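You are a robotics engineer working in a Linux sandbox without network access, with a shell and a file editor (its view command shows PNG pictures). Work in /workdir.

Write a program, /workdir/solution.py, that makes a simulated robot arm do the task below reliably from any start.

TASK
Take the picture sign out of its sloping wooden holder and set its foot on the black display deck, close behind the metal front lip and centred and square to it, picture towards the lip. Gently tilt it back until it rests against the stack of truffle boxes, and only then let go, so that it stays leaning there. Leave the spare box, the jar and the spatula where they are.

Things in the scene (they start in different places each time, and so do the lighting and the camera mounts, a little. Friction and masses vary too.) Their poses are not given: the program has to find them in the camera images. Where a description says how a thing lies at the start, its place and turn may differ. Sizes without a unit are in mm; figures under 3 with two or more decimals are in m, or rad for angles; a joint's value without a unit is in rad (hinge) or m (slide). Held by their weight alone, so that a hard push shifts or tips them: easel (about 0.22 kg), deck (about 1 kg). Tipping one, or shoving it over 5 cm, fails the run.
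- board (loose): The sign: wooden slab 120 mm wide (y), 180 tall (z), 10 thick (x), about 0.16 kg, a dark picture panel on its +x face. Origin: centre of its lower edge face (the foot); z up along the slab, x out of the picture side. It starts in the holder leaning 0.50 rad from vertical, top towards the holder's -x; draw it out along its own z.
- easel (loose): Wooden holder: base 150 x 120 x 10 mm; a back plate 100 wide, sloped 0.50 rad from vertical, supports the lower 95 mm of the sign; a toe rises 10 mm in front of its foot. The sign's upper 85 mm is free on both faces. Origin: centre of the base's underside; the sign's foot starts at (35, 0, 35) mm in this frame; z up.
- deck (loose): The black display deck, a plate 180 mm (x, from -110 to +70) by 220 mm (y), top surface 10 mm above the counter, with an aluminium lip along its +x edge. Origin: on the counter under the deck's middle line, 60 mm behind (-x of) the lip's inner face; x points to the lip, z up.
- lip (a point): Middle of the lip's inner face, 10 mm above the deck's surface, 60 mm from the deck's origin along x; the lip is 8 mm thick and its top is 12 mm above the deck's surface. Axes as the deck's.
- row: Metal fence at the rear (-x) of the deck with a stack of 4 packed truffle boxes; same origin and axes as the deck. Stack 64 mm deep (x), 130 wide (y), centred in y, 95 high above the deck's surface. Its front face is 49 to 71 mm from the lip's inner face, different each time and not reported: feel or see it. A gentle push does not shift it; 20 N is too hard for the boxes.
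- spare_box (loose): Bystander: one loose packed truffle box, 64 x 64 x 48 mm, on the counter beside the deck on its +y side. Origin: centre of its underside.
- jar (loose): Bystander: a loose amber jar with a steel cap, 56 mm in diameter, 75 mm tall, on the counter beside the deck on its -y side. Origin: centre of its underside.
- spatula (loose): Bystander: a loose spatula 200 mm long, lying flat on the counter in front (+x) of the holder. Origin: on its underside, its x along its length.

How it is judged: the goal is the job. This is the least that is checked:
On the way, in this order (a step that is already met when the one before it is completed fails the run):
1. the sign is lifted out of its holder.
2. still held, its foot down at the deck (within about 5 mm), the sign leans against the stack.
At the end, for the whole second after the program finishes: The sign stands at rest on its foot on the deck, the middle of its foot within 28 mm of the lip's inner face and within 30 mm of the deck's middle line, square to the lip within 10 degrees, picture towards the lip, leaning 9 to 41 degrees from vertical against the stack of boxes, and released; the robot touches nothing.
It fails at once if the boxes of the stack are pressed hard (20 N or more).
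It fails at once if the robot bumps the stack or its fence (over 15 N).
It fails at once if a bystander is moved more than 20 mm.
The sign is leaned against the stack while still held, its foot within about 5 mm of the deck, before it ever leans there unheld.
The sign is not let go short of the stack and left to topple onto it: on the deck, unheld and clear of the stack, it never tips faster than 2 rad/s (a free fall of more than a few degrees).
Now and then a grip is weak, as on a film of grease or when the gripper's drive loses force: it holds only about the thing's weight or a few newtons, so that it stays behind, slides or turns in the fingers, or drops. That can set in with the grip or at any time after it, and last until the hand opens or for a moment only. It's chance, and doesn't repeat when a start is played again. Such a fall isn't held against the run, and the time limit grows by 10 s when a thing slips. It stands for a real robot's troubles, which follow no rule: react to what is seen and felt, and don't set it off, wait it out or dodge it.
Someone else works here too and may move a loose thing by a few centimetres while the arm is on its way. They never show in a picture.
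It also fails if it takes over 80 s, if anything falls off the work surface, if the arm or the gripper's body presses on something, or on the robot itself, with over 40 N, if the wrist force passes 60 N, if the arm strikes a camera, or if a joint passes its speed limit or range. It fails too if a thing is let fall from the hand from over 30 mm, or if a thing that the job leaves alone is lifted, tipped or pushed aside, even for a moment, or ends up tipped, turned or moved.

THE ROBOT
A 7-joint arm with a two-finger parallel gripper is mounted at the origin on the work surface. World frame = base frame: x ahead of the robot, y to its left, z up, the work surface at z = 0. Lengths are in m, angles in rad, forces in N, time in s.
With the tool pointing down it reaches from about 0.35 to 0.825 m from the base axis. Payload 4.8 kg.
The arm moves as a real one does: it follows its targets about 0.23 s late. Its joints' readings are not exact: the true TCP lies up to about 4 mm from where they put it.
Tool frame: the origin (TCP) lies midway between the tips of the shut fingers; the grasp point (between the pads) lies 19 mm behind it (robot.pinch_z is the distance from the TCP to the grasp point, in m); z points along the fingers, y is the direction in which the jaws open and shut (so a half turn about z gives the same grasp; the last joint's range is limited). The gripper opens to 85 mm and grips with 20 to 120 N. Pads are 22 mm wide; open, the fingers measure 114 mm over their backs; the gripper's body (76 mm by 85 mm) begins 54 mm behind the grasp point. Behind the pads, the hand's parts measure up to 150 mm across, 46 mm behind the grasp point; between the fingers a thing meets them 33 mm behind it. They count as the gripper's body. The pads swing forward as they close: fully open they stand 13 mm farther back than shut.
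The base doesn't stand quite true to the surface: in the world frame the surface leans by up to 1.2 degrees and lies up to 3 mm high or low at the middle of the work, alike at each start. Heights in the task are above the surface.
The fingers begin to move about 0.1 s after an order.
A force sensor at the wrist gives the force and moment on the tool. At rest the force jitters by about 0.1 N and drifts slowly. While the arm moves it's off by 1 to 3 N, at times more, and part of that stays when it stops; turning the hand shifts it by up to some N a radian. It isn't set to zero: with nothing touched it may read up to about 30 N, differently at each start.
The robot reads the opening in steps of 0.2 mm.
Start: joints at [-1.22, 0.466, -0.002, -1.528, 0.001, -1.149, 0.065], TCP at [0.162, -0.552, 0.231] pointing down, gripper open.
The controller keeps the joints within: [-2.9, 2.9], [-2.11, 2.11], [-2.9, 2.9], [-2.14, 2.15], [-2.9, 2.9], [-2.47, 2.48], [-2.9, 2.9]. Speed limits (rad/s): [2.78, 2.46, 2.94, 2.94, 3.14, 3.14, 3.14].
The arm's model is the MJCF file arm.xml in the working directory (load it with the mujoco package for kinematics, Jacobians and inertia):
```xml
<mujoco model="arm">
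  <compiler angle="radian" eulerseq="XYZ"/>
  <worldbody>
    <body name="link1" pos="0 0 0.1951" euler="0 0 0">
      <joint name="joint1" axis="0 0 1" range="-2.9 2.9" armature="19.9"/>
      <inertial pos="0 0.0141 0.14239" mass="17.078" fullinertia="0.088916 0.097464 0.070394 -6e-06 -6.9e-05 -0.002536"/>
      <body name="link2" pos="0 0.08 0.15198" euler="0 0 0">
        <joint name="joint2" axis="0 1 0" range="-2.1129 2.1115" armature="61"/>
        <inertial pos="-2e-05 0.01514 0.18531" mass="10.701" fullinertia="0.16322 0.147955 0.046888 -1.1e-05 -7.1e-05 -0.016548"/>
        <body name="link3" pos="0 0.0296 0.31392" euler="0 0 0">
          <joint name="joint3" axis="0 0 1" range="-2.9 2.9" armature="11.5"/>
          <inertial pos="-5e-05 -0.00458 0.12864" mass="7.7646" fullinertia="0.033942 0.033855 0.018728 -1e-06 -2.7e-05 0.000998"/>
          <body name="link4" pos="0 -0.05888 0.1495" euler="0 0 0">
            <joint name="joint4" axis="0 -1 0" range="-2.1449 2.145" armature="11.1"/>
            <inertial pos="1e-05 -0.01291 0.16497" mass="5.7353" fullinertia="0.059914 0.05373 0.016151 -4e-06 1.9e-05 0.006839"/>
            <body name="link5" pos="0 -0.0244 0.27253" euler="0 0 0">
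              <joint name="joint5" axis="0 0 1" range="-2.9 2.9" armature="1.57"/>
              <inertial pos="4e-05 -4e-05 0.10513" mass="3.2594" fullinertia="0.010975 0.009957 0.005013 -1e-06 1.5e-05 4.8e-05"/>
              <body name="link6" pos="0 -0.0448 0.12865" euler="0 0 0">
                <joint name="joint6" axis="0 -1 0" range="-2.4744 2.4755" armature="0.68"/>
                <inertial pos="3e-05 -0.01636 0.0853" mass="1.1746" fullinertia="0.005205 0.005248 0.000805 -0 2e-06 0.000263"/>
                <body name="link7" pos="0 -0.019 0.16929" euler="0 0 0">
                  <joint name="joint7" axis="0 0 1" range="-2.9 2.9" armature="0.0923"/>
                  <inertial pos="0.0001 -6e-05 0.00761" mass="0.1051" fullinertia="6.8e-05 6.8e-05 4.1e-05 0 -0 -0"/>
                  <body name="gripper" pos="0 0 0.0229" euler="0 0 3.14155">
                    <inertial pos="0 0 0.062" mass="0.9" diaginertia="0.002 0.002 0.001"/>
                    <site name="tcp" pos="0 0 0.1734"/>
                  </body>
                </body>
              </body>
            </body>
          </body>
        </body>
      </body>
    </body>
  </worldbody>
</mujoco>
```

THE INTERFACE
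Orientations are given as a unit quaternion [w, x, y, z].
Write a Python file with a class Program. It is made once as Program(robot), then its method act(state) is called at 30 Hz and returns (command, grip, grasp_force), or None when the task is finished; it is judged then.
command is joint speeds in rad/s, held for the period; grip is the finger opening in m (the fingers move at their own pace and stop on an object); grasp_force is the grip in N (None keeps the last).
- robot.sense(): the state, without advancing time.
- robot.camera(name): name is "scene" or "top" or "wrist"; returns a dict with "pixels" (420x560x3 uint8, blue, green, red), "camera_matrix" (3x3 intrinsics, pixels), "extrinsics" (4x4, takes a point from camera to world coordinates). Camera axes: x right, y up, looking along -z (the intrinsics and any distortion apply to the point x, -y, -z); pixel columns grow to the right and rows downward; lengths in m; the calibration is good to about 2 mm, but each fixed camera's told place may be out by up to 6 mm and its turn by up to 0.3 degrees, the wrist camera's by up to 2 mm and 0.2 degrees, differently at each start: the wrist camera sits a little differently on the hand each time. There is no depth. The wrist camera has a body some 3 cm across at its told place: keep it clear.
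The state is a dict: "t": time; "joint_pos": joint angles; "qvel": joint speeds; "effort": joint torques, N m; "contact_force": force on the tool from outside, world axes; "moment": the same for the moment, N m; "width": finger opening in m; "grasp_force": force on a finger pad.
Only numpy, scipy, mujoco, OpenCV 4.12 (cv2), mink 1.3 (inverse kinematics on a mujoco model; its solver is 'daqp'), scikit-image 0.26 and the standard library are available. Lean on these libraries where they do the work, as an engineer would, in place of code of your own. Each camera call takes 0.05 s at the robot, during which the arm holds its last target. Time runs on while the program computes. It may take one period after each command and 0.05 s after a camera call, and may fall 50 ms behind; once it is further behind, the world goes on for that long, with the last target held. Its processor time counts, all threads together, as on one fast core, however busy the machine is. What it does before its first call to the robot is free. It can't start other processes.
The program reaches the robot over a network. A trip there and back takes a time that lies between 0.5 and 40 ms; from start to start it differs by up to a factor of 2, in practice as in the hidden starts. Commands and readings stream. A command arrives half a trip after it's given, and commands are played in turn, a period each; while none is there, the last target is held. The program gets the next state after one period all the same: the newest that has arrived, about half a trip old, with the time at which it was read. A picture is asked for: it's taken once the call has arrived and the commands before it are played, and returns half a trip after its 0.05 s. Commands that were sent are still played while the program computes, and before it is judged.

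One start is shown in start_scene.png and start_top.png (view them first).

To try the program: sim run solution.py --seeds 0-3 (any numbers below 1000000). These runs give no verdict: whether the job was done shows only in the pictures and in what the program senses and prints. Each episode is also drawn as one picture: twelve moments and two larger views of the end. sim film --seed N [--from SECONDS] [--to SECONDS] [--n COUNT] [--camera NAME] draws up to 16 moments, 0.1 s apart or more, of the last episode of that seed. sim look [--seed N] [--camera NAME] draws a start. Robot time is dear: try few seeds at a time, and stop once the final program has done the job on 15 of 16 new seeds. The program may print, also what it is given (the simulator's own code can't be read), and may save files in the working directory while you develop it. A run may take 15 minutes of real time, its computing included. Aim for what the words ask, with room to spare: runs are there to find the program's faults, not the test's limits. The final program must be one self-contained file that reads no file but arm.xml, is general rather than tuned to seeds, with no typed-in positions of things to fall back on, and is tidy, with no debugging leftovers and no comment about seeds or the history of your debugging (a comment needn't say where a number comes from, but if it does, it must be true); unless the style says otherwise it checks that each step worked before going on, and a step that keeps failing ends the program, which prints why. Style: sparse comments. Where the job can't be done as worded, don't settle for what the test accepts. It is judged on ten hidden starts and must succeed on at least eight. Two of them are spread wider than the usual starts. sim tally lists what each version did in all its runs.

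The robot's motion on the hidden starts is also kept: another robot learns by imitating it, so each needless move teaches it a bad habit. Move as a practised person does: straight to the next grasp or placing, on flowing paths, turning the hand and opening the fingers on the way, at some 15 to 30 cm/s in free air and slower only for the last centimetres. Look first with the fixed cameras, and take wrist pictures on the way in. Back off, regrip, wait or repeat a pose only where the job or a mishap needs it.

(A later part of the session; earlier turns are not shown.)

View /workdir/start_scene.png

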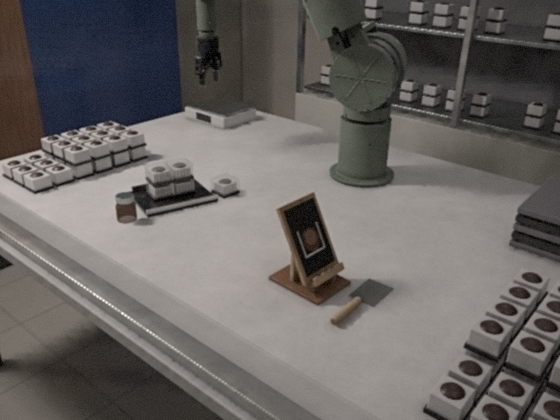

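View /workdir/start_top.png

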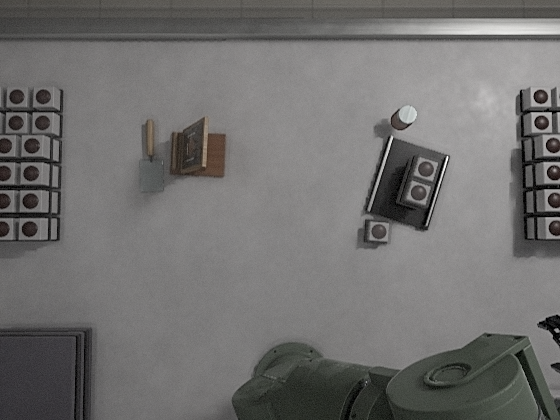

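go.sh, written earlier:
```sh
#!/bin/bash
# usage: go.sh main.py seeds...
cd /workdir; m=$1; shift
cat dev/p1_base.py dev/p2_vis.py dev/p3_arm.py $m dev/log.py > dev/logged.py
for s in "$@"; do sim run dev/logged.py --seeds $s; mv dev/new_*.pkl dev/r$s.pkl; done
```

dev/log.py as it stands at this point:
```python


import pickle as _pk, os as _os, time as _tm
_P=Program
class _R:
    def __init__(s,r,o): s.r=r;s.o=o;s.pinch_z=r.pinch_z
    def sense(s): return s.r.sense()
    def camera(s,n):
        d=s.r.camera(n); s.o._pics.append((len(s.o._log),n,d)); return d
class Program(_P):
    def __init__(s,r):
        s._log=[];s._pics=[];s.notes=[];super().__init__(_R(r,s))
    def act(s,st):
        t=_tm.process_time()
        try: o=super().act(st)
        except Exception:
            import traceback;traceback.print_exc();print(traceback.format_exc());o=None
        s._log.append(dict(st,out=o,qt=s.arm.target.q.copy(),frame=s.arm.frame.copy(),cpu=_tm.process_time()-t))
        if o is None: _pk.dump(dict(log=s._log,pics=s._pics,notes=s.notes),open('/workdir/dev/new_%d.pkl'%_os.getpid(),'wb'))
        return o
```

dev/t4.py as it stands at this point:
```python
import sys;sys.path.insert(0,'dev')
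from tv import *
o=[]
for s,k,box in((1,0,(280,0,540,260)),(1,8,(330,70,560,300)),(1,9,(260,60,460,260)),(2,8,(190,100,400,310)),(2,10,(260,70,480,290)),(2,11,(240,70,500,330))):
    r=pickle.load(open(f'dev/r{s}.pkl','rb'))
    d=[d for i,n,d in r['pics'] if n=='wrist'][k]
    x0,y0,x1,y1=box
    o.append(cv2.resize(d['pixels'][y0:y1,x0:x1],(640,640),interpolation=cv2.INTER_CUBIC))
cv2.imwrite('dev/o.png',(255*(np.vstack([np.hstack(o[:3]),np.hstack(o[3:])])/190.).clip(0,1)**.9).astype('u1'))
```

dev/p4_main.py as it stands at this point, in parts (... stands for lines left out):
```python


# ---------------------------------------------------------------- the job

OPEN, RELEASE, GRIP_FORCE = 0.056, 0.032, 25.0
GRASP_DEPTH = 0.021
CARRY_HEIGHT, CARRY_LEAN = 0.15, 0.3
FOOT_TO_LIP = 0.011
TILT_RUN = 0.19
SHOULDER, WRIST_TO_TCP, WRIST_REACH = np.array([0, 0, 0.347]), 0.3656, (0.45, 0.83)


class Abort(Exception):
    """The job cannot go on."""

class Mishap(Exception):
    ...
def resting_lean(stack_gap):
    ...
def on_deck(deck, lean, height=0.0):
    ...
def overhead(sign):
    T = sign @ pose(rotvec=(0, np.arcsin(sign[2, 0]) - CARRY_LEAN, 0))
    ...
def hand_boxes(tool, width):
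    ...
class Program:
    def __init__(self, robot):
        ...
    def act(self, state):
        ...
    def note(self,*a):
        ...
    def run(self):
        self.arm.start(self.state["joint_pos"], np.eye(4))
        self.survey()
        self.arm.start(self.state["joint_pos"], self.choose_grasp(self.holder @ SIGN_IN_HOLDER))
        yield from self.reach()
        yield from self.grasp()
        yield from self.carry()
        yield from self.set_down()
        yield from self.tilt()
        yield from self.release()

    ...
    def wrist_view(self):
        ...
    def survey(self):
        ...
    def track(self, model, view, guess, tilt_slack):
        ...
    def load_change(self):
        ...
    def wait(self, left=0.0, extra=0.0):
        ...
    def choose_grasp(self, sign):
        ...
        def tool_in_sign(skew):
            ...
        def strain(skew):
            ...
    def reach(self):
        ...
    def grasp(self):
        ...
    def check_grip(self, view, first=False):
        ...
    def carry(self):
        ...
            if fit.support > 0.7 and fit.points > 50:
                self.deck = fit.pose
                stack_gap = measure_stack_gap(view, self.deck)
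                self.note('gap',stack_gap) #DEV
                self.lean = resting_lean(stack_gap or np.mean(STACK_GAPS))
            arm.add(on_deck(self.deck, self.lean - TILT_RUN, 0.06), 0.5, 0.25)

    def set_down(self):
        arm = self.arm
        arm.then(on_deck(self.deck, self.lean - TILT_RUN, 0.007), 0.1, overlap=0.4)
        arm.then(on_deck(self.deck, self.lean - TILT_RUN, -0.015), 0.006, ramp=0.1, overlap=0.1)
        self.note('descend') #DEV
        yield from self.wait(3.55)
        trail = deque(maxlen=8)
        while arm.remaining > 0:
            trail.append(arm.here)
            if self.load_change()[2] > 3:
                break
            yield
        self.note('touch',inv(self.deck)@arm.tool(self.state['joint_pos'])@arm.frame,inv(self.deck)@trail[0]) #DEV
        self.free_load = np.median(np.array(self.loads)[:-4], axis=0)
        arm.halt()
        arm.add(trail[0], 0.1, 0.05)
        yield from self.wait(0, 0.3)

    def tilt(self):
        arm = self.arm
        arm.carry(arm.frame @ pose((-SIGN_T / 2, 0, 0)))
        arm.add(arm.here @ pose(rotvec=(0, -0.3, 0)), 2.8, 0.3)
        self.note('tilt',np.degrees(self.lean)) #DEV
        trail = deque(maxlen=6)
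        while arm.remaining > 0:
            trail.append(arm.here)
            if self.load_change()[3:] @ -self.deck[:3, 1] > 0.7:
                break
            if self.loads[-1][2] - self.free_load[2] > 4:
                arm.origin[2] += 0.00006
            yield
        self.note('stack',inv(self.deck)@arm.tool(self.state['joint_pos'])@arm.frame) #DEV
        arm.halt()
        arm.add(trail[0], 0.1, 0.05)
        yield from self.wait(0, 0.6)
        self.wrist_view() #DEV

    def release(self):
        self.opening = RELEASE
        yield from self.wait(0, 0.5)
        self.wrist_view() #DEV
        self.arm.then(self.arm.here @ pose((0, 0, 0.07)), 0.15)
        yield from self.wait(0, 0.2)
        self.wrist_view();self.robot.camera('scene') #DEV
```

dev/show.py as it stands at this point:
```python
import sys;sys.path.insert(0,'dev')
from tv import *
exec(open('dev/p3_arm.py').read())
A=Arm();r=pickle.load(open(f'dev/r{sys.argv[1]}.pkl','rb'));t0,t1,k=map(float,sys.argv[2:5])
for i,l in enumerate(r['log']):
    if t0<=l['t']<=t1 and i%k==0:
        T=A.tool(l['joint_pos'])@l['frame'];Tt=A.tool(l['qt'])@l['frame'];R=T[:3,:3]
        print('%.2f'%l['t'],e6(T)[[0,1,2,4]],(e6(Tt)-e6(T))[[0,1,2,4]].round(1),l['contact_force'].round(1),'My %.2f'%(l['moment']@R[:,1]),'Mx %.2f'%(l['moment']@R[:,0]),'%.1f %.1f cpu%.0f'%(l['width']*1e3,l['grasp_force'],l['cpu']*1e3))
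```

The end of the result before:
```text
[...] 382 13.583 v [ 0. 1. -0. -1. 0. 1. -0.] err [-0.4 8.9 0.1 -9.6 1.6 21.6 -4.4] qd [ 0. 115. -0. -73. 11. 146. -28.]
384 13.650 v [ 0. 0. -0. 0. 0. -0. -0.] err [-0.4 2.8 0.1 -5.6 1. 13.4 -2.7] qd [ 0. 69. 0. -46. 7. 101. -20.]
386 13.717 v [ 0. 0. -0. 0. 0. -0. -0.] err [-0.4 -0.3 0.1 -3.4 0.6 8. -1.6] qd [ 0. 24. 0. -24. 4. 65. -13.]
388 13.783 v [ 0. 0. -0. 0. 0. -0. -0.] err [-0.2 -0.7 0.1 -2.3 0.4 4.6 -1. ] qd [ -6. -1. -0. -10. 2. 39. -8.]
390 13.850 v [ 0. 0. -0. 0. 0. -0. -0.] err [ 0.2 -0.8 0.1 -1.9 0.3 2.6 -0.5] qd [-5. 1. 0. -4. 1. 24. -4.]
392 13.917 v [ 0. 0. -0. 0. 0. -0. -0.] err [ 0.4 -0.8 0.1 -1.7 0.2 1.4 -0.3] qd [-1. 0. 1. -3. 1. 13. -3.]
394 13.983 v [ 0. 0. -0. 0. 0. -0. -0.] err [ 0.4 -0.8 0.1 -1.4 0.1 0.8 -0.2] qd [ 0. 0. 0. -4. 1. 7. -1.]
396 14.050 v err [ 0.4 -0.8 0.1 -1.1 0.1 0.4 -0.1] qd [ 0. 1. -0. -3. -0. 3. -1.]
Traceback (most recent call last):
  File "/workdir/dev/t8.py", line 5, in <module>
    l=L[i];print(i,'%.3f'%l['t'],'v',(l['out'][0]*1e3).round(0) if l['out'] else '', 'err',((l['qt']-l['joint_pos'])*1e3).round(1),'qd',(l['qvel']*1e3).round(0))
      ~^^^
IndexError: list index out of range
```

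```bash
cd /workdir; cat > dev/log.py <<'E'


import pickle as _pk, os as _os, time as _tm
_P=Program
class _R:
    def __init__(s,r,o): s.r=r;s.o=o;s.pinch_z=r.pinch_z
    def sense(s): return s.r.sense()
    def camera(s,n):
        d=s.r.camera(n); s.o._w('pics',(s.o._n,n,d)); return d
class Program(_P):
    def __init__(s,r):
        s._n=0;s._f=open('/workdir/dev/new_%d.pkl'%_os.getpid(),'wb');super().__init__(_R(r,s))
    def _w(s,k,x): _pk.dump((k,x),s._f);s._f.flush()
    def act(s,st):
        t=_tm.process_time()
        try: o=super().act(st)
        except Exception:
            import traceback;print(traceback.format_exc());o=None
        s._n+=1
        s._w('log',dict(st,out=o,qt=s.arm.target.q.copy(),frame=s.arm.frame.copy(),cpu=_tm.process_time()-t,holder=getattr(s,'holder',None),deck=getattr(s,'deck',None)))
        return o
E
cat >> dev/tv.py <<'E'
def load(s):
    r=dict(log=[],pics=[]);f=open(f'dev/r{s}.pkl','rb')
    while True:
        try:k,x=pickle.load(f)
        except Exception:return r
        r[k].append(x)
E
sed -i "s/r=pickle.load(open(f'dev\/r{sys.argv\[1\]}.pkl','rb'))/r=load(sys.argv[1])/; s/T=A.tool(l\['joint_pos'\])@l\['frame'\];Tt=A.tool(l\['qt'\])@l\['frame'\];R=T\[:3,:3\]/T=A.tool(l['joint_pos'])@l['frame'];Tt=A.tool(l['qt'])@l['frame'];R=T[:3,:3];Di=inv(l['deck']);T=Di@T;Tt=Di@Tt/" dev/show.py
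python - <<'E'
p='dev/p4_main.py';s=open(p).read()
a=s.index("    def set_down");b=s.index("    def release")
s=s[:a]+'''    def set_down(self):
        arm = self.arm
        arm.then(on_deck(self.deck, self.lean - TILT_RUN, 0.006), 0.1, overlap=0.4)
        yield from self.wait(0.45)
        arm.carry(arm.frame @ pose((-SIGN_T / 2, 0, 0)))
        self.note('descend',np.degrees(self.lean)) #DEV
        rate, floor, pause = 0.0, None, 0.0
        heights = deque(maxlen=8)
        while True:
            heel = inv(self.deck) @ arm.tool(self.state["joint_pos"]) @ arm.frame
            heights.append(heel[2, 3])
            to_go = self.lean - np.arcsin((inv(self.deck) @ arm.here)[2, 0])
            change = self.load_change()
            wanted = 0.04 if to_go < 0.05 else 0.11
            pause -= DT
            if floor is None:
                if change[2] > 3.5:
                    floor = heights[-2]
                    self.free_load = self.loads[-1] - change
                    self.note('touch',heel) #DEV
                    arm.strokes.clear() if False else None
                    arm.add(pose((0, 0, 0.0018)) @ arm.goal, 0.1, 0.03)
                    pause = 0.4
                elif arm.remaining < 0.1:
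                    arm.origin[2] -= 0.0045 * DT
                wanted = wanted if to_go > 0.07 else 0.0
                if heel[2, 3] < -0.015:
                    raise Abort("no deck")
            elif pause < 0:
                if self.loads[-1][2] - self.free_load[2] > 6:
                    arm.add(pose((0, 0, 0.0008)) @ arm.goal, 0.1, 0.03)
                    pause = 0.2
                else:
                    arm.origin[2] -= 1.2 * DT * (heel[2, 3] - floor - 0.0004)
                if to_go < 0.1 and change[3:] @ -self.deck[:3, 1] > 0.5 or to_go < -0.08:
                    break
            rate += np.clip(wanted - rate, -0.4 * DT, 0.4 * DT)
            arm.origin[4] -= rate * DT
            yield
        self.note('stack',heel) #DEV
        yield from self.wait(0, 0.6)
        self.wrist_view() #DEV

'''+s[b:]
s=s.replace("        yield from self.tilt()\n","").replace("TILT_RUN = 0.19","TILT_RUN = 0.3").replace("0.032, 25.0","0.032, 20.0")
open(p,'w').write(s)
E
dev/go.sh dev/p4_main.py 3; python dev/show.py 3 10.3 20 1
```

```text
seed 3: ran (17.58 s, 0.11 s of it while the program computed)
  peaks (forces smoothed over 0.04 s; joint_speed as a share of its limit): {'wrist_N': 7.98, 'joint_speed': 0.31}
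  printed:
    0.00 survey [475.5, 256.5, 1.0, 71.8, 0.3, -0.3] 0.9815 [533.9, -261.6, -0.8, 89.1, 1.1, -1.1] 0.9483
    0.00 skew 0.1 0.001
    3.24 holder_model [473.1, 262.8, 2.2, 72.3, 0.2, -0.4] 0.8209 55
    4.49  search 0.6464 0.5856 [472.6, 261.8, -2.1, 71.8, 0.2, -0.5]
    4.49 holder_model [472.4, 262.0, -2.7, 72.4, 0.3, -0.4] 0.6464 117
    6.08  search 0.5656 0.3 [477.9, 263.5, 11.9, 78.6, 0.4, -0.4]
    6.08 holder_model [473.1, 261.6, -1.2, 72.2, 0.3, -0.5] 0.5656 69
    6.58 grasp 0.0096 26.034 [-5.4690e-01 -2.5691e+00  7.8508e+00  5.3790e-01 -5.3400e-02  5.5000e-03]
    9.16 inhand [1.0, -0.6, 2.0, 0.1, -0.0, 0.0] 0.6726 76 0.0096 24.7007
    9.26 deck_model [530.7, -255.2, 2.2, 89.2, 0.4, -0.2] 0.9855 68
    9.26 gap 0.072
    9.88 inhand [-0.1, -0.9, 2.8, -0.0, 0.1, 0.1] 0.6814 77 0.0096 24.7033
    9.97 deck_model [530.6, -253.5, 4.4, 89.2, 0.4, -0.2] 0.9487 37
    10.57 descend 30.5182
    11.84 touch [43.4, -0.3, 13.3, -0.0, -19.1, -0.0]
    13.88 stack [44.4, -1.0, 14.0, 0.0, -29.5, -0.1]
seed 3 drawn, picture: /workdir/pics/film_19_3.png
1 run
10.31 [ 49.4  -1.1  82.5 -13.2] [ -0.6   1.  -18.9  -0.1] [ 1.4 -0.7 -2.1] My 0.26 Mx -0.12 9.6 24.7 cpu0
10.34 [ 49.4  -1.   79.7 -13.2] [ -0.6   1.  -18.9  -0.1] [ 2.2 -0.4 -2.5] My 0.27 Mx -0.13 9.6 24.7 cpu0
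10.38 [ 49.3  -1.1  77.1 -13.2] [ -0.4   1.1 -19.4  -0.1] [ 2.2  0.8 -2.3] My 0.27 Mx -0.14 9.6 24.7 cpu0
10.41 [ 49.1  -1.2  74.9 -13.2] [ -0.2   1.2 -20.4  -0.1] [ 2.2 -0.1 -2.7] My 0.27 Mx -0.12 9.6 24.7 cpu1
10.44 [ 48.9  -1.4  72.7 -13.2] [  0.    1.4 -21.5  -0.1] [ 1.3 -0.5 -2.6] My 0.28 Mx -0.12 9.6 24.7 cpu0
10.47 [ 48.7  -1.7  70.5 -13.2] [  0.2   1.7 -22.7  -0.1] [ 2.1 -0.2 -2.2] My 0.26 Mx -0.13 9.6 24.7 cpu0
10.51 [ 48.6  -1.8  68.3 -13.2] [  0.3   1.8 -23.8  -0.1] [ 1.8  0.4 -1.3] My 0.27 Mx -0.14 9.6 24.7 cpu0
10.54 [ 48.5  -2.   66.  -13.2] [  0.4   2.  -24.8  -0.1] [ 2.6  0.2 -1. ] My 0.28 Mx -0.12 9.6 24.7 cpu0
10.57 [ 43.5  -2.1  62.3 -13.2] [  0.5   2.1 -25.6  -0.2] [ 2.4  0.1 -2. ] My 0.27 Mx -0.12 9.6 24.7 cpu2
10.61 [ 43.5  -2.1  59.6 -13.2] [  0.5   2.1 -26.3  -0.2] [ 2.4 -0.9 -2.1] My 0.27 Mx -0.13 9.6 24.7 cpu0
10.64 [ 43.5  -2.   56.6 -13.2] [  0.5   2.  -26.5  -0.3] [ 2.  -0.2 -2.4] My 0.28 Mx -0.11 9.6 24.7 cpu0
10.68 [ 43.6  -1.9  53.5 -13.2] [  0.4   1.9 -26.4  -0.4] [ 1.9 -0.2 -2.6] My 0.26 Mx -0.12 9.6 24.7 cpu1
10.71 [ 43.7  -1.8  50.2 -13.2] [  0.3   1.8 -25.9  -0.5] [ 3.5  0.1 -2.3] My 0.26 Mx -0.12 9.6 24.7 cpu0
10.74 [ 43.8  -1.6  46.8 -13.3] [  0.2   1.6 -24.9  -0.6] [ 2.8  0.7 -2.8] My 0.28 Mx -0.14 9.6 24.7 cpu0
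10.78 [ 43.9  -1.3  43.3 -13.3] [  0.1   1.3 -23.3  -0.7] [ 2.1  0.4 -3.2] My 0.26 Mx -0.12 9.6 24.7 cpu1
10.81 [ 44.   -1.   39.8 -13.4] [  0.    1.  -21.4  -0.8] [ 2.2  0.9 -2.4] My 0.25 Mx -0.11 9.6 24.7 cpu0
10.84 [ 44.1  -0.7  36.4 -13.5] [ -0.1   0.7 -19.1  -1. ] [ 2.4  0.6 -2.6] My 0.29 Mx -0.14 9.6 24.7 cpu2
10.88 [ 44.2  -0.4  33.1 -13.5] [ -0.2   0.4 -16.5  -1.2] [ 2.6  0.1 -2.2] My 0.27 Mx -0.13 9.6 24.7 cpu0
10.91 [ 44.2  -0.1  30.  -13.7] [ -0.2   0.1 -13.8  -1.2] [ 2.2 -0.2 -2. ] My 0.27 Mx -0.13 9.6 24.7 cpu0
10.94 [ 44.2   0.3  27.2 -13.8] [ -0.2  -0.3 -11.3  -1.3] [ 2.4  0.1 -2.3] My 0.29 Mx -0.14 9.6 24.7 cpu1
10.97 [ 44.2   0.6  24.7 -13.9] [-0.2 -0.6 -9.  -1.4] [ 3.4 -0.2 -2. ] My 0.29 Mx -0.16 9.6 24.7 cpu0
11.01 [ 44.2   1.1  22.4 -14.1] [-0.2 -1.1 -6.8 -1.4] [ 3.4  0.1 -2.3] My 0.31 Mx -0.17 9.6 24.7 cpu0
11.04 [ 44.4   2.   20.4 -14.3] [-0.4 -2.  -5.  -1.4] [ 2.4 -0.  -1.8] My 0.28 Mx -0.18 9.6 24.7 cpu0
11.07 [ 44.7   2.9  18.5 -14.5] [-0.7 -2.9 -3.2 -1.4] [ 2.4  0.6 -2.9] My 0.29 Mx -0.14 9.6 24.7 cpu0
11.11 [ 44.9   3.8  16.8 -14.7] [-0.9 -3.8 -1.7 -1.4] [ 2.4  0.  -2.1] My 0.28 Mx -0.13 9.6 24.7 cpu0
11.14 [ 45.1   4.5  15.4 -14.9] [-1.1 -4.5 -0.4 -1.4] [ 2.1  0.1 -3. ] My 0.28 Mx -0.07 9.6 24.7 cpu0
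11.18 [ 44.9   4.6  14.3 -15.1] [-0.9 -4.6  0.5 -1.5] [ 2.   0.7 -2.7] My 0.29 Mx -0.07 9.6 24.7 cpu1
11.21 [ 44.4   3.9  13.6 -15.2] [-0.4 -3.9  1.1 -1.6] [ 2.6  0.4 -2.1] My 0.33 Mx -0.10 9.6 24.7 cpu0
11.24 [ 43.9   3.1  13.5 -15.4] [ 0.1 -3.1  1.  -1.6] [ 2.   0.3 -2.2] My 0.32 Mx -0.12 9.6 24.7 cpu0
11.28 [ 43.6   2.5  13.8 -15.6] [ 0.4 -2.5  0.6 -1.6] [ 2.2  0.2 -2.7] My 0.33 Mx -0.12 9.6 24.7 cpu0
11.31 [ 43.2   1.8  14.3 -15.7] [ 0.8 -1.8 -0.1 -1.7] [ 2.5  0.3 -2.6] My 0.31 Mx -0.14 9.6 24.7 cpu1
11.34 [ 42.8   1.   14.8 -15.9] [ 1.2 -1.  -0.7 -1.7] [ 2.5 -0.1 -1.8] My 0.32 Mx -0.14 9.6 24.7 cpu0
11.38 [ 42.4   0.2  15.2 -16.1] [ 1.6 -0.2 -1.3 -1.7] [ 3.   0.3 -1.4] My 0.34 Mx -0.15 9.6 24.7 cpu0
11.41 [ 42.2  -0.3  15.5 -16.3] [ 1.8  0.3 -1.7 -1.7] [ 2.7  0.2 -1.9] My 0.33 Mx -0.16 9.6 24.7 cpu0
11.44 [ 42.1  -0.6  15.6 -16.5] [ 1.9  0.6 -2.  -1.7] [ 2.2  0.2 -1.9] My 0.33 Mx -0.14 9.6 24.7 cpu1
11.47 [ 42.   -0.7  15.6 -16.7] [ 2.   0.7 -2.1 -1.7] [ 2.1  0.1 -2.2] My 0.33 Mx -0.16 9.6 24.7 cpu0
11.51 [ 42.1  -0.6  15.4 -16.9] [ 1.9  0.6 -2.1 -1.8] [ 2.6  0.3 -2. ] My 0.33 Mx -0.14 9.6 24.7 cpu0
11.54 [ 42.2  -0.5  15.2 -17.1] [ 1.8  0.5 -2.  -1.8] [ 2.2  0.2 -1.7] My 0.34 Mx -0.13 9.6 24.7 cpu1
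11.57 [ 42.3  -0.3  15.  -17.3] [ 1.7  0.3 -2.  -1.8] [ 2.2  0.3 -1.6] My 0.32 Mx -0.13 9.6 24.7 cpu0
11.61 [ 42.4  -0.2  14.7 -17.6] [ 1.6  0.2 -1.8 -1.7] [ 2.6  0.2 -2.1] My 0.36 Mx -0.11 9.6 24.7 cpu0
11.64 [ 42.5  -0.1  14.4 -17.8] [ 1.5  0.1 -1.7 -1.7] [ 2.7 -0.4 -1.9] My 0.37 Mx -0.13 9.6 24.7 cpu0
11.68 [ 42.7  -0.   14.2 -18. ] [ 1.3  0.  -1.6 -1.7] [ 2.4 -0.3 -1.9] My 0.37 Mx -0.12 9.6 24.7 cpu1
11.71 [ 42.9  -0.1  13.9 -18.2] [ 1.1  0.1 -1.5 -1.7] [ 2.3  0.2 -1.8] My 0.37 Mx -0.14 9.6 24.7 cpu0
11.74 [ 43.1  -0.2  13.7 -18.5] [ 0.9  0.2 -1.4 -1.6] [ 2.7  0.5 -2.4] My 0.37 Mx -0.12 9.6 24.7 cpu0
11.78 [ 43.3  -0.3  13.5 -18.7] [ 0.7  0.3 -1.4 -1.6] [ 2.3 -0.3 -2.1] My 0.39 Mx -0.14 9.6 24.7 cpu1
11.81 [ 43.4  -0.3  13.3 -18.9] [ 0.6  0.3 -1.3 -1.6] [ 1.6 -0.7  1.2] My 0.29 Mx -0.01 9.6 25.3 cpu0
11.84 [ 43.4  -0.3  13.3 -19.1] [ 0.6  0.3 -0.9 -1.7] [ 2.  -1.6  5.2] My 0.23 Mx 0.09 9.6 25.9 cpu0
11.88 [ 43.3  -0.4  13.3 -19.3] [ 0.7  0.4  0.  -1.7] [ 2.2 -1.4  5.7] My 0.10 Mx 0.12 9.6 25.9 cpu0
11.91 [ 43.2  -0.4  13.2 -19.5] [ 0.8  0.4  0.6 -1.7] [ 2.  -1.5  5.6] My 0.04 Mx 0.21 9.6 25.8 cpu1
11.94 [ 43.2  -0.5  13.2 -19.7] [ 0.8  0.5  0.6 -1.7] [ 1.7 -0.8  5.7] My 0.03 Mx 0.28 9.6 25.8 cpu0
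11.97 [ 43.2  -0.5  13.3 -19.9] [ 0.8  0.5  0.5 -1.7] [ 1.5 -1.1  4.4] My 0.09 Mx 0.24 9.6 25.7 cpu0
12.01 [ 43.3  -0.5  13.3 -20.1] [ 0.7  0.5  0.5 -1.7] [ 1.9 -0.8  2.1] My 0.17 Mx 0.12 9.6 25.4 cpu0
12.04 [ 43.3  -0.5  13.4 -20.4] [ 0.7  0.5  0.4 -1.6] [ 1.9 -0.3  0.1] My 0.27 Mx 0.03 9.6 25.0 cpu1
12.07 [ 43.4  -0.5  13.5 -20.6] [ 0.6  0.5  0.3 -1.6] [ 2.4 -0.4 -1.8] My 0.36 Mx -0.09 9.6 24.8 cpu0
12.11 [ 43.4  -0.5  13.6 -20.8] [ 0.6  0.5  0.2 -1.6] [ 2.7 -0.1 -1.7] My 0.42 Mx -0.14 9.6 24.7 cpu0
12.14 [ 43.5  -0.5  13.7 -21. ] [ 0.5  0.5  0.1 -1.6] [ 2.9  0.1 -1.7] My 0.42 Mx -0.12 9.6 24.7 cpu1
12.18 [ 43.5  -0.5  13.8 -21.2] [ 0.5  0.5  0.  -1.7] [ 2.6 -0.  -1.6] My 0.42 Mx -0.13 9.6 24.7 cpu0
12.21 [ 43.5  -0.4  13.9 -21.4] [ 0.5  0.4 -0.1 -1.7] [ 2.3 -0.1 -1.5] My 0.45 Mx -0.12 9.6 24.7 cpu0
12.24 [ 43.5  -0.5  14.  -21.6] [ 0.5  0.5 -0.2 -1.7] [ 2.5 -0.1 -1.5] My 0.42 Mx -0.13 9.6 24.7 cpu0
12.28 [ 43.5  -0.5  14.1 -21.8] [ 0.5  0.5 -0.4 -1.7] [ 2.4  0.  -1.3] My 0.43 Mx -0.13 9.6 24.7 cpu0
12.31 [ 43.5  -0.5  14.1 -22. ] [ 0.5  0.5 -0.4 -1.7] [ 2.2  0.1 -1.6] My 0.44 Mx -0.13 9.6 24.7 cpu0
12.34 [ 43.4  -0.5  14.2 -22.3] [ 0.6  0.5 -0.5 -1.6] [ 2.5 -0.3 -1.7] My 0.44 Mx -0.14 9.6 24.7 cpu0
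12.38 [ 43.4  -0.5  14.2 -22.5] [ 0.6  0.5 -0.5 -1.6] [ 2.3  0.3 -1.7] My 0.45 Mx -0.14 9.6 24.7 cpu0
12.41 [ 43.4  -0.5  14.2 -22.7] [ 0.6  0.5 -0.5 -1.6] [ 2.8 -0.1 -1.6] My 0.45 Mx -0.12 9.6 24.7 cpu0
12.44 [ 43.4  -0.5  14.2 -22.9] [ 0.6  0.5 -0.6 -1.6] [ 2.6 -0.1 -2.1] My 0.45 Mx -0.13 9.6 24.7 cpu0
12.47 [ 43.4  -0.5  14.2 -23.1] [ 0.6  0.5 -0.6 -1.7] [ 2.2 -0.3 -2. ] My 0.46 Mx -0.13 9.6 24.7 cpu1
12.51 [ 43.4  -0.4  14.2 -23.3] [ 0.6  0.4 -0.6 -1.7] [ 2.4  0.1 -1.8] My 0.48 Mx -0.14 9.6 24.7 cpu0
12.54 [ 43.5  -0.4  14.2 -23.5] [ 0.5  0.4 -0.6 -1.7] [ 2.6 -0.  -1.7] My 0.49 Mx -0.13 9.6 24.7 cpu0
12.57 [ 43.6  -0.5  14.1 -23.7] [ 0.4  0.5 -0.5 -1.7] [ 2.8  0.3 -2.1] My 0.47 Mx -0.12 9.6 24.7 cpu0
12.61 [ 43.7  -0.6  14.1 -24. ] [ 0.3  0.6 -0.5 -1.6] [ 2.7  0.  -2.1] My 0.48 Mx -0.10 9.6 24.7 cpu1
12.64 [ 43.8  -0.6  14.1 -24.2] [ 0.2  0.6 -0.5 -1.6] [ 3.  -0.3 -1.8] My 0.48 Mx -0.12 9.6 24.7 cpu0
12.68 [ 43.9  -0.7  14.1 -24.4] [ 0.1  0.7 -0.6 -1.6] [ 2.7  0.3 -1.8] My 0.49 Mx -0.12 9.6 24.7 cpu0
12.71 [ 43.9  -0.7  14.1 -24.6] [ 0.1  0.7 -0.6 -1.6] [ 2.7  0.5 -1.8] My 0.48 Mx -0.12 9.6 24.7 cpu0
12.74 [ 43.9  -0.7  14.1 -24.8] [ 0.1  0.7 -0.6 -1.6] [ 2.7  0.1 -2.1] My 0.48 Mx -0.13 9.6 24.7 cpu0
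12.78 [ 43.8  -0.7  14.1 -25. ] [ 0.2  0.7 -0.6 -1.6] [ 2.6 -0.  -1.9] My 0.50 Mx -0.10 9.6 24.7 cpu0
12.81 [ 43.8  -0.7  14.1 -25.2] [ 0.2  0.7 -0.6 -1.7] [ 2.4  0.1 -1.4] My 0.51 Mx -0.13 9.6 24.7 cpu0
12.84 [ 43.8  -0.7  14.1 -25.4] [ 0.2  0.7 -0.6 -1.7] [ 2.2 -0.  -1.7] My 0.52 Mx -0.13 9.6 24.7 cpu0
12.88 [ 43.8  -0.7  14.1 -25.6] [ 0.2  0.7 -0.6 -1.7] [ 2.5  0.1 -1.9] My 0.52 Mx -0.10 9.6 24.7 cpu1
12.91 [ 43.8  -0.7  14.  -25.9] [ 0.2  0.7 -0.6 -1.6] [ 3.1  0.3 -2.2] My 0.54 Mx -0.12 9.6 24.7 cpu0
12.94 [ 43.8  -0.7  14.  -26.1] [ 0.2  0.7 -0.6 -1.6] [ 3.2  0.3 -1.9] My 0.52 Mx -0.12 9.6 24.7 cpu0
12.97 [ 43.8  -0.7  14.  -26.3] [ 0.2  0.7 -0.6 -1.6] [ 2.9  0.3 -2.1] My 0.54 Mx -0.14 9.6 24.7 cpu0
13.01 [ 43.8  -0.7  14.  -26.5] [ 0.2  0.7 -0.6 -1.5] [ 2.6  0.2 -1.9] My 0.54 Mx -0.12 9.6 24.7 cpu1
13.04 [ 43.8  -0.7  14.  -26.7] [ 0.2  0.7 -0.6 -1.5] [ 2.7 -0.1 -1.8] My 0.53 Mx -0.11 9.6 24.7 cpu0
13.07 [ 43.8  -0.7  14.  -26.9] [ 0.2  0.7 -0.6 -1.4] [ 2.5 -0.4 -1.6] My 0.53 Mx -0.12 9.6 24.7 cpu0
13.11 [ 43.8  -0.7  14.  -27.1] [ 0.2  0.7 -0.6 -1.3] [ 2.3 -0.1 -1.9] My 0.54 Mx -0.12 9.6 24.7 cpu0
13.14 [ 43.8  -0.7  13.9 -27.3] [ 0.2  0.7 -0.5 -1.1] [ 2.6 -0.  -1.9] My 0.55 Mx -0.11 9.6 24.7 cpu0
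13.18 [ 43.8  -0.7  13.8 -27.5] [ 0.2  0.7 -0.4 -1. ] [ 2.6 -0.  -1.9] My 0.55 Mx -0.10 9.6 24.7 cpu0
13.21 [ 43.8  -0.8  13.7 -27.7] [ 0.2  0.8 -0.3 -0.9] [ 2.1 -0.2 -0.5] My 0.44 Mx -0.09 9.6 25.0 cpu0
13.24 [ 43.8  -0.8  13.6 -27.8] [ 0.2  0.8 -0.2 -0.9] [ 2.  -1.3  1.3] My 0.32 Mx -0.06 9.6 25.2 cpu0
13.28 [ 43.9  -0.8  13.6 -28. ] [ 0.1  0.8 -0.2 -0.7] [ 2.1 -2.1  2.9] My 0.22 Mx -0.03 9.6 25.5 cpu0
13.31 [ 44.   -0.8  13.5 -28.1] [ 0.   0.8 -0.1 -0.7] [ 1.8 -1.7  3.6] My 0.18 Mx -0.01 9.6 25.5 cpu1
13.34 [ 44.1  -0.9  13.6 -28.2] [-0.1  0.9 -0.2 -0.7] [ 1.9 -1.4  3.2] My 0.22 Mx 0.03 9.6 25.5 cpu0
13.38 [ 44.1  -0.9  13.6 -28.3] [-0.1  0.9 -0.2 -0.7] [ 2.5 -1.2  2.1] My 0.30 Mx 0.02 9.6 25.3 cpu0
13.41 [ 44.3  -1.   13.7 -28.4] [-0.3  1.  -0.3 -0.6] [ 2.3 -0.6  0.1] My 0.37 Mx -0.01 9.6 25.0 cpu0
13.44 [ 44.4  -1.   13.7 -28.5] [-0.4  1.  -0.3 -0.6] [ 2.5 -0.1 -1.2] My 0.47 Mx -0.05 9.6 24.8 cpu0
13.47 [ 44.5  -1.1  13.8 -28.6] [-0.5  1.1 -0.4 -0.6] [ 2.8 -0.1 -1.8] My 0.57 Mx -0.13 9.6 24.7 cpu0
13.51 [ 44.6  -1.2  14.  -28.7] [-0.6  1.2 -0.6 -0.6] [ 2.8  0.3 -2.1] My 0.56 Mx -0.11 9.6 24.7 cpu0
13.54 [ 44.7  -1.2  14.1 -28.8] [-0.7  1.2 -0.7 -0.6] [ 2.3  0.  -2.3] My 0.57 Mx -0.11 9.6 24.7 cpu1
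13.57 [ 44.7  -1.2  14.2 -28.8] [-0.7  1.2 -0.8 -0.6] [ 2.4  0.1 -2.4] My 0.56 Mx -0.11 9.6 24.7 cpu0
13.61 [ 44.7  -1.3  14.3 -28.9] [-0.7  1.3 -1.  -0.6] [ 2.6 -0.  -2.5] My 0.58 Mx -0.13 9.6 24.7 cpu0
13.64 [ 44.7  -1.3  14.3 -29. ] [-0.7  1.3 -1.  -0.6] [ 2.9  0.  -1.9] My 0.56 Mx -0.13 9.6 24.7 cpu0
13.68 [ 44.6  -1.4  14.4 -29.1] [-0.6  1.4 -1.1 -0.6] [ 2.6 -0.  -1.9] My 0.57 Mx -0.12 9.6 24.7 cpu0
13.71 [ 44.6  -1.4  14.4 -29.1] [-0.6  1.4 -1.1 -0.6] [ 2.6  0.  -1.9] My 0.58 Mx -0.10 9.6 24.7 cpu0
13.74 [ 44.6  -1.4  14.3 -29.2] [-0.6  1.4 -1.  -0.6] [ 2.5 -0.3 -1.7] My 0.58 Mx -0.11 9.6 24.7 cpu0
13.78 [ 44.6  -1.4  14.3 -29.3] [-0.6  1.4 -1.1 -0.6] [ 2.4 -0.3 -1.4] My 0.57 Mx -0.11 9.6 24.7 cpu0
13.81 [ 44.5  -1.3  14.2 -29.4] [-0.5  1.3 -1.  -0.6] [ 2.3 -0.2 -1.5] My 0.58 Mx -0.14 9.6 24.7 cpu1
13.84 [ 44.4  -1.1  14.1 -29.5] [-0.4  1.1 -0.9 -0.5] [ 2.6  0.  -1.6] My 0.49 Mx -0.12 9.6 24.7 cpu0
13.88 [ 44.4  -1.   14.  -29.5] [-0.4  1.  -0.8 -0.5] [ 3.   1.9 -0.3] My -0.06 Mx -0.26 9.6 24.8 cpu0
13.91 [ 44.5  -0.8  14.  -29.6] [-0.5  0.8 -0.8 -0.4] [3.4 3.2 0.6] My -0.33 Mx -0.27 9.6 24.8 cpu0
13.94 [ 44.6  -0.8  14.1 -29.7] [-0.6  0.8 -0.9 -0.3] [2.9 4.  1.6] My -0.55 Mx -0.24 9.6 24.8 cpu0
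13.97 [ 44.7  -0.8  14.  -29.8] [-0.7  0.8 -0.8 -0.2] [2.8 5.2 2.7] My -0.89 Mx -0.20 9.6 24.9 cpu0
14.01 [ 44.8  -0.7  14.  -29.9] [-0.8  0.7 -0.8 -0.1] [2.8 6.1 4.1] My -1.24 Mx -0.21 9.6 25.0 cpu0
14.04 [ 44.9  -0.7  14.  -30. ] [-0.9  0.7 -0.8  0. ] [2.6 7.1 4.9] My -1.45 Mx -0.17 9.6 25.0 cpu0
14.07 [ 45.   -0.7  13.9 -30. ] [-1.   0.7 -0.7  0. ] [2.  5.9 3.7] My -1.07 Mx -0.10 9.6 25.0 cpu0
14.11 [ 44.9  -0.7  13.8 -30. ] [-0.9  0.7 -0.6  0. ] [2.4 5.9 3.4] My -1.10 Mx -0.13 9.6 25.0 cpu0
14.14 [ 44.8  -0.7  13.7 -30. ] [-0.8  0.7 -0.5  0. ] [2.5 5.5 3.4] My -1.02 Mx -0.17 9.6 25.0 cpu0
14.18 [ 44.8  -0.7  13.7 -30.1] [-0.8  0.7 -0.5  0.1] [3.  5.6 3.4] My -1.04 Mx -0.18 9.6 25.0 cpu0
14.21 [ 44.8  -0.6  13.7 -30.1] [-0.8  0.6 -0.5  0.1] [2.9 5.7 3.2] My -1.04 Mx -0.20 9.6 25.0 cpu0
14.24 [ 44.8  -0.7  13.8 -30.1] [-0.8  0.7 -0.6  0.1] [2.8 5.8 2.2] My -0.96 Mx -0.16 9.6 24.9 cpu0
14.28 [ 44.8  -0.7  13.8 -30.1] [-0.8  0.7 -0.6  0.1] [2.7 6.1 1.3] My -0.89 Mx -0.14 9.6 24.7 cpu0
14.31 [ 44.8  -0.7  13.8 -30.1] [-0.8  0.7 -0.6  0.1] [2.7 5.1 0.9] My -0.69 Mx -0.12 9.6 24.8 cpu0
14.34 [ 44.7  -0.7  13.8 -30.1] [-0.7  0.7 -0.6  0.1] [2.7 5.3 0.5] My -0.66 Mx -0.15 9.6 24.7 cpu0
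14.38 [ 44.7  -0.7  13.8 -30.1] [-0.7  0.7 -0.6  0.1] [2.7 5.  0.4] My -0.60 Mx -0.16 9.6 24.7 cpu0
14.41 [ 44.6  -0.7  13.8 -30.1] [-0.6  0.7 -0.6  0.1] [2.8 5.  0.1] My -0.58 Mx -0.15 9.6 24.7 cpu0
14.44 [ 44.6  -0.7  13.8 -30.1] [-0.6  0.7 -0.6  0.1] [ 3.   4.9 -0.1] My -0.54 Mx -0.21 9.6 24.6 cpu0
14.47 [ 44.5  -0.7  13.8 -30.1] [-0.5  0.7 -0.6  0.1] [ 3.2  4.8 -0.3] My -0.50 Mx -0.26 9.6 24.6 cpu8
14.57 [ 44.3  -0.6  13.8 -30.1] [-0.3  0.6 -0.6  0.1] [ 3.4  4.6 -0.1] My -0.49 Mx -0.31 9.6 24.7 cpu0
14.60 [ 44.3  -0.6  13.8 -30.1] [-0.3  0.6 -0.6  0.1] [ 3.3  4.8 -0.1] My -0.53 Mx -0.33 9.6 24.7 cpu0
14.63 [ 44.2  -0.6  13.8 -30.1] [-0.2  0.6 -0.6  0.1] [ 3.3  4.7 -0. ] My -0.52 Mx -0.35 9.6 24.7 cpu1
14.67 [ 44.   -0.5  13.8 -30. ] [ 0.   0.5 -0.6  0. ] [ 2.1 -0.   0.2] My 0.34 Mx -0.06 13.3 0.0 cpu0
14.70 [ 43.8  -0.5  13.8 -30. ] [ 0.2  0.5 -0.6  0. ] [2.2 0.4 0.3] My 0.32 Mx -0.07 18.0 0.0 cpu0
14.73 [ 43.6  -0.4  13.8 -30. ] [ 0.4  0.4 -0.6  0. ] [2.2 0.3 0.5] My 0.33 Mx -0.09 22.9 0.0 cpu0
14.77 [ 43.5  -0.4  13.8 -30. ] [ 0.5  0.4 -0.6  0. ] [2.1 0.1 0.2] My 0.35 Mx -0.08 28.0 0.0 cpu0
14.80 [ 43.4  -0.3  13.8 -30. ] [ 0.6  0.3 -0.6  0. ] [ 2.3 -0.   0.2] My 0.33 Mx -0.08 31.5 0.0 cpu0
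14.83 [ 43.4  -0.3  13.8 -30. ] [ 0.6  0.3 -0.6  0. ] [ 2.2 -0.1  0.2] My 0.32 Mx -0.08 32.0 0.0 cpu0
14.87 [ 43.3  -0.3  13.8 -30. ] [ 0.7  0.3 -0.6  0. ] [ 2.3 -0.   0.2] My 0.34 Mx -0.09 32.0 0.0 cpu0
14.90 [ 43.3  -0.3  13.8 -30. ] [ 0.7  0.3 -0.6  0. ] [ 2.3 -0.   0.1] My 0.35 Mx -0.09 32.0 0.0 cpu0
14.93 [ 43.3  -0.3  13.8 -30. ] [ 0.7  0.3 -0.6  0. ] [2.3 0.1 0.2] My 0.33 Mx -0.09 32.0 0.0 cpu1
14.97 [ 43.3  -0.3  13.8 -30. ] [ 0.7  0.3 -0.6  0. ] [2.3 0.1 0.2] My 0.35 Mx -0.09 32.0 0.0 cpu0
15.00 [ 43.3  -0.3  13.8 -30. ] [ 0.7  0.3 -0.6  0. ] [2.3 0.1 0.1] My 0.33 Mx -0.07 32.0 0.0 cpu0
15.03 [ 43.3  -0.3  13.8 -30. ] [ 0.7  0.3 -0.6  0. ] [2.3 0.1 0.1] My 0.33 Mx -0.10 32.0 0.0 cpu6
15.12 [ 43.3  -0.3  13.8 -30. ] [ 0.6  0.3 -0.4  0. ] [2.3 0.  0.1] My 0.34 Mx -0.09 32.0 0.0 cpu0
15.15 [ 43.3  -0.3  13.8 -30. ] [0.3 0.3 0.  0. ] [2.4 0.1 0.2] My 0.34 Mx -0.10 32.0 0.0 cpu0
15.18 [ 43.3  -0.3  13.8 -30. ] [-0.1  0.3  0.9  0. ] [2.3 0.1 0.2] My 0.34 Mx -0.10 32.0 0.0 cpu0
15.22 [ 43.3  -0.3  13.8 -30. ] [-0.9  0.3  2.2  0. ] [2.3 0.  0.2] My 0.32 Mx -0.10 32.0 0.0 cpu0
15.25 [ 43.3  -0.3  13.8 -30. ] [-2.   0.3  4.1  0. ] [2.3 0.1 0.2] My 0.34 Mx -0.09 32.0 0.0 cpu0
15.28 [ 43.3  -0.3  13.8 -30. ] [-3.4  0.3  6.6  0. ] [2.4 0.  0.1] My 0.34 Mx -0.09 32.0 0.0 cpu1
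15.32 [ 43.3  -0.3  13.8 -30. ] [-5.2  0.3  9.5  0. ] [ 2.   0.3 -0. ] My 0.34 Mx -0.08 32.0 0.0 cpu1
15.35 [ 43.   -0.6  14.  -30. ] [-6.9  0.6 12.8  0. ] [ 2.9  0.1 -0.4] My 0.35 Mx -0.11 32.0 0.0 cpu0
15.38 [ 42.8  -0.5  14.5 -30. ] [-8.9  0.5 16.2  0. ] [ 3.1  0.4 -0.1] My 0.35 Mx -0.10 32.0 0.0 cpu0
15.42 [ 42.6  -0.1  15.5 -30.1] [-11.1   0.1  19.4   0.1] [ 2.8  0.6 -0.2] My 0.35 Mx -0.09 32.0 0.0 cpu1
15.45 [ 42.2   0.1  16.9 -30.1] [-13.2  -0.1  22.3   0.1] [2.  0.2 0.1] My 0.33 Mx -0.09 32.0 0.0 cpu0
15.48 [ 41.5   0.2  18.6 -30.2] [-15.   -0.2  24.9   0.2] [2.9 0.3 0.1] My 0.34 Mx -0.09 32.0 0.0 cpu0
15.52 [ 40.5   0.2  20.6 -30.2] [-16.5  -0.2  27.2   0.2] [ 3.3  0.2 -0.3] My 0.34 Mx -0.11 32.0 0.0 cpu0
15.55 [ 39.2   0.2  23.1 -30.3] [-17.7  -0.2  29.    0.3] [ 3.4  0.3 -0.8] My 0.35 Mx -0.10 32.0 0.0 cpu0
15.58 [ 37.7   0.1  25.8 -30.3] [-18.6  -0.1  30.5   0.3] [ 2.2  0.8 -0.7] My 0.34 Mx -0.09 32.0 0.0 cpu0
15.62 [ 35.8   0.1  28.9 -30.4] [-18.9  -0.1  31.3   0.4] [ 3.5  1.1 -0.2] My 0.33 Mx -0.11 32.0 0.0 cpu1
15.65 [ 33.2   0.4  32.1 -30.3] [-18.3  -0.4  31.5   0.3] [4.  0.8 0.7] My 0.34 Mx -0.08 32.0 0.0 cpu1
15.68 [ 30.4   0.7  35.7 -30.3] [-17.3  -0.7  30.9   0.3] [ 3.5  0.4 -0.5] My 0.36 Mx -0.07 32.0 0.0 cpu0
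15.72 [ 27.5   0.8  39.6 -30.2] [-15.8  -0.8  29.5   0.2] [ 3.3 -0.4 -0. ] My 0.33 Mx -0.09 32.0 0.0 cpu0
15.75 [ 24.7   0.7  43.8 -30.2] [-14.1  -0.7  27.2   0.2] [ 2.5 -0.4  0. ] My 0.36 Mx -0.09 32.0 0.0 cpu1
15.78 [ 22.    0.4  48.1 -30.1] [-12.2  -0.4  24.2   0.1] [ 2.9 -0.4 -0.4] My 0.35 Mx -0.09 32.0 0.0 cpu0
15.82 [ 19.4   0.   52.4 -30. ] [-10.1   0.   20.7   0. ] [ 1.7 -0.2 -0.5] My 0.35 Mx -0.08 32.0 0.0 cpu0
15.85 [ 16.9  -0.4  56.4 -30. ] [-7.8  0.4 17.2  0. ] [ 1.9 -0.4 -0.9] My 0.35 Mx -0.09 32.0 0.0 cpu0
15.88 [ 14.7  -0.7  60.1 -29.9] [-5.7  0.7 13.7 -0.1] [ 2.6 -0.7  0.1] My 0.34 Mx -0.08 32.0 0.0 cpu0
15.92 [ 12.8  -1.1  63.4 -29.9] [-3.8  1.1 10.4 -0.1] [ 2.4 -0.5 -0. ] My 0.32 Mx -0.07 32.0 0.0 cpu0
15.95 [ 11.2  -1.3  66.2 -29.8] [-2.2  1.3  7.6 -0.2] [ 3.  -0.3  0.7] My 0.34 Mx -0.07 32.0 0.0 cpu0
15.98 [ 10.   -1.5  68.5 -29.8] [-1.   1.5  5.3 -0.2] [ 3.3 -1.5  0.3] My 0.36 Mx -0.09 32.0 0.0 cpu0
16.02 [  9.2  -1.5  70.2 -29.8] [-0.2  1.5  3.6 -0.2] [ 2.4 -1.   0.1] My 0.34 Mx -0.09 32.0 0.0 cpu1
16.05 [  8.8  -1.4  71.4 -29.8] [ 0.2  1.4  2.4 -0.2] [ 2.1 -0.4 -0.3] My 0.34 Mx -0.09 32.0 0.0 cpu0
16.08 [  8.5  -1.3  72.3 -29.8] [ 0.5  1.3  1.5 -0.2] [ 2.2 -0.1 -0.7] My 0.35 Mx -0.10 32.0 0.0 cpu0
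16.12 [  8.5  -1.1  73.  -29.9] [ 0.5  1.1  0.8 -0.1] [ 2.1 -0.1 -0.1] My 0.35 Mx -0.08 32.0 0.0 cpu0
16.15 [  8.5  -0.9  73.5 -29.9] [ 0.5  0.9  0.3 -0.1] [ 2.4 -0.2  0.2] My 0.34 Mx -0.08 32.0 0.0 cpu1
16.18 [  8.6  -0.7  73.8 -29.9] [ 0.4  0.7  0.  -0.1] [ 2.6 -0.5  0.3] My 0.34 Mx -0.08 32.0 0.0 cpu11
```

View /workdir/pics/film_19_3.png

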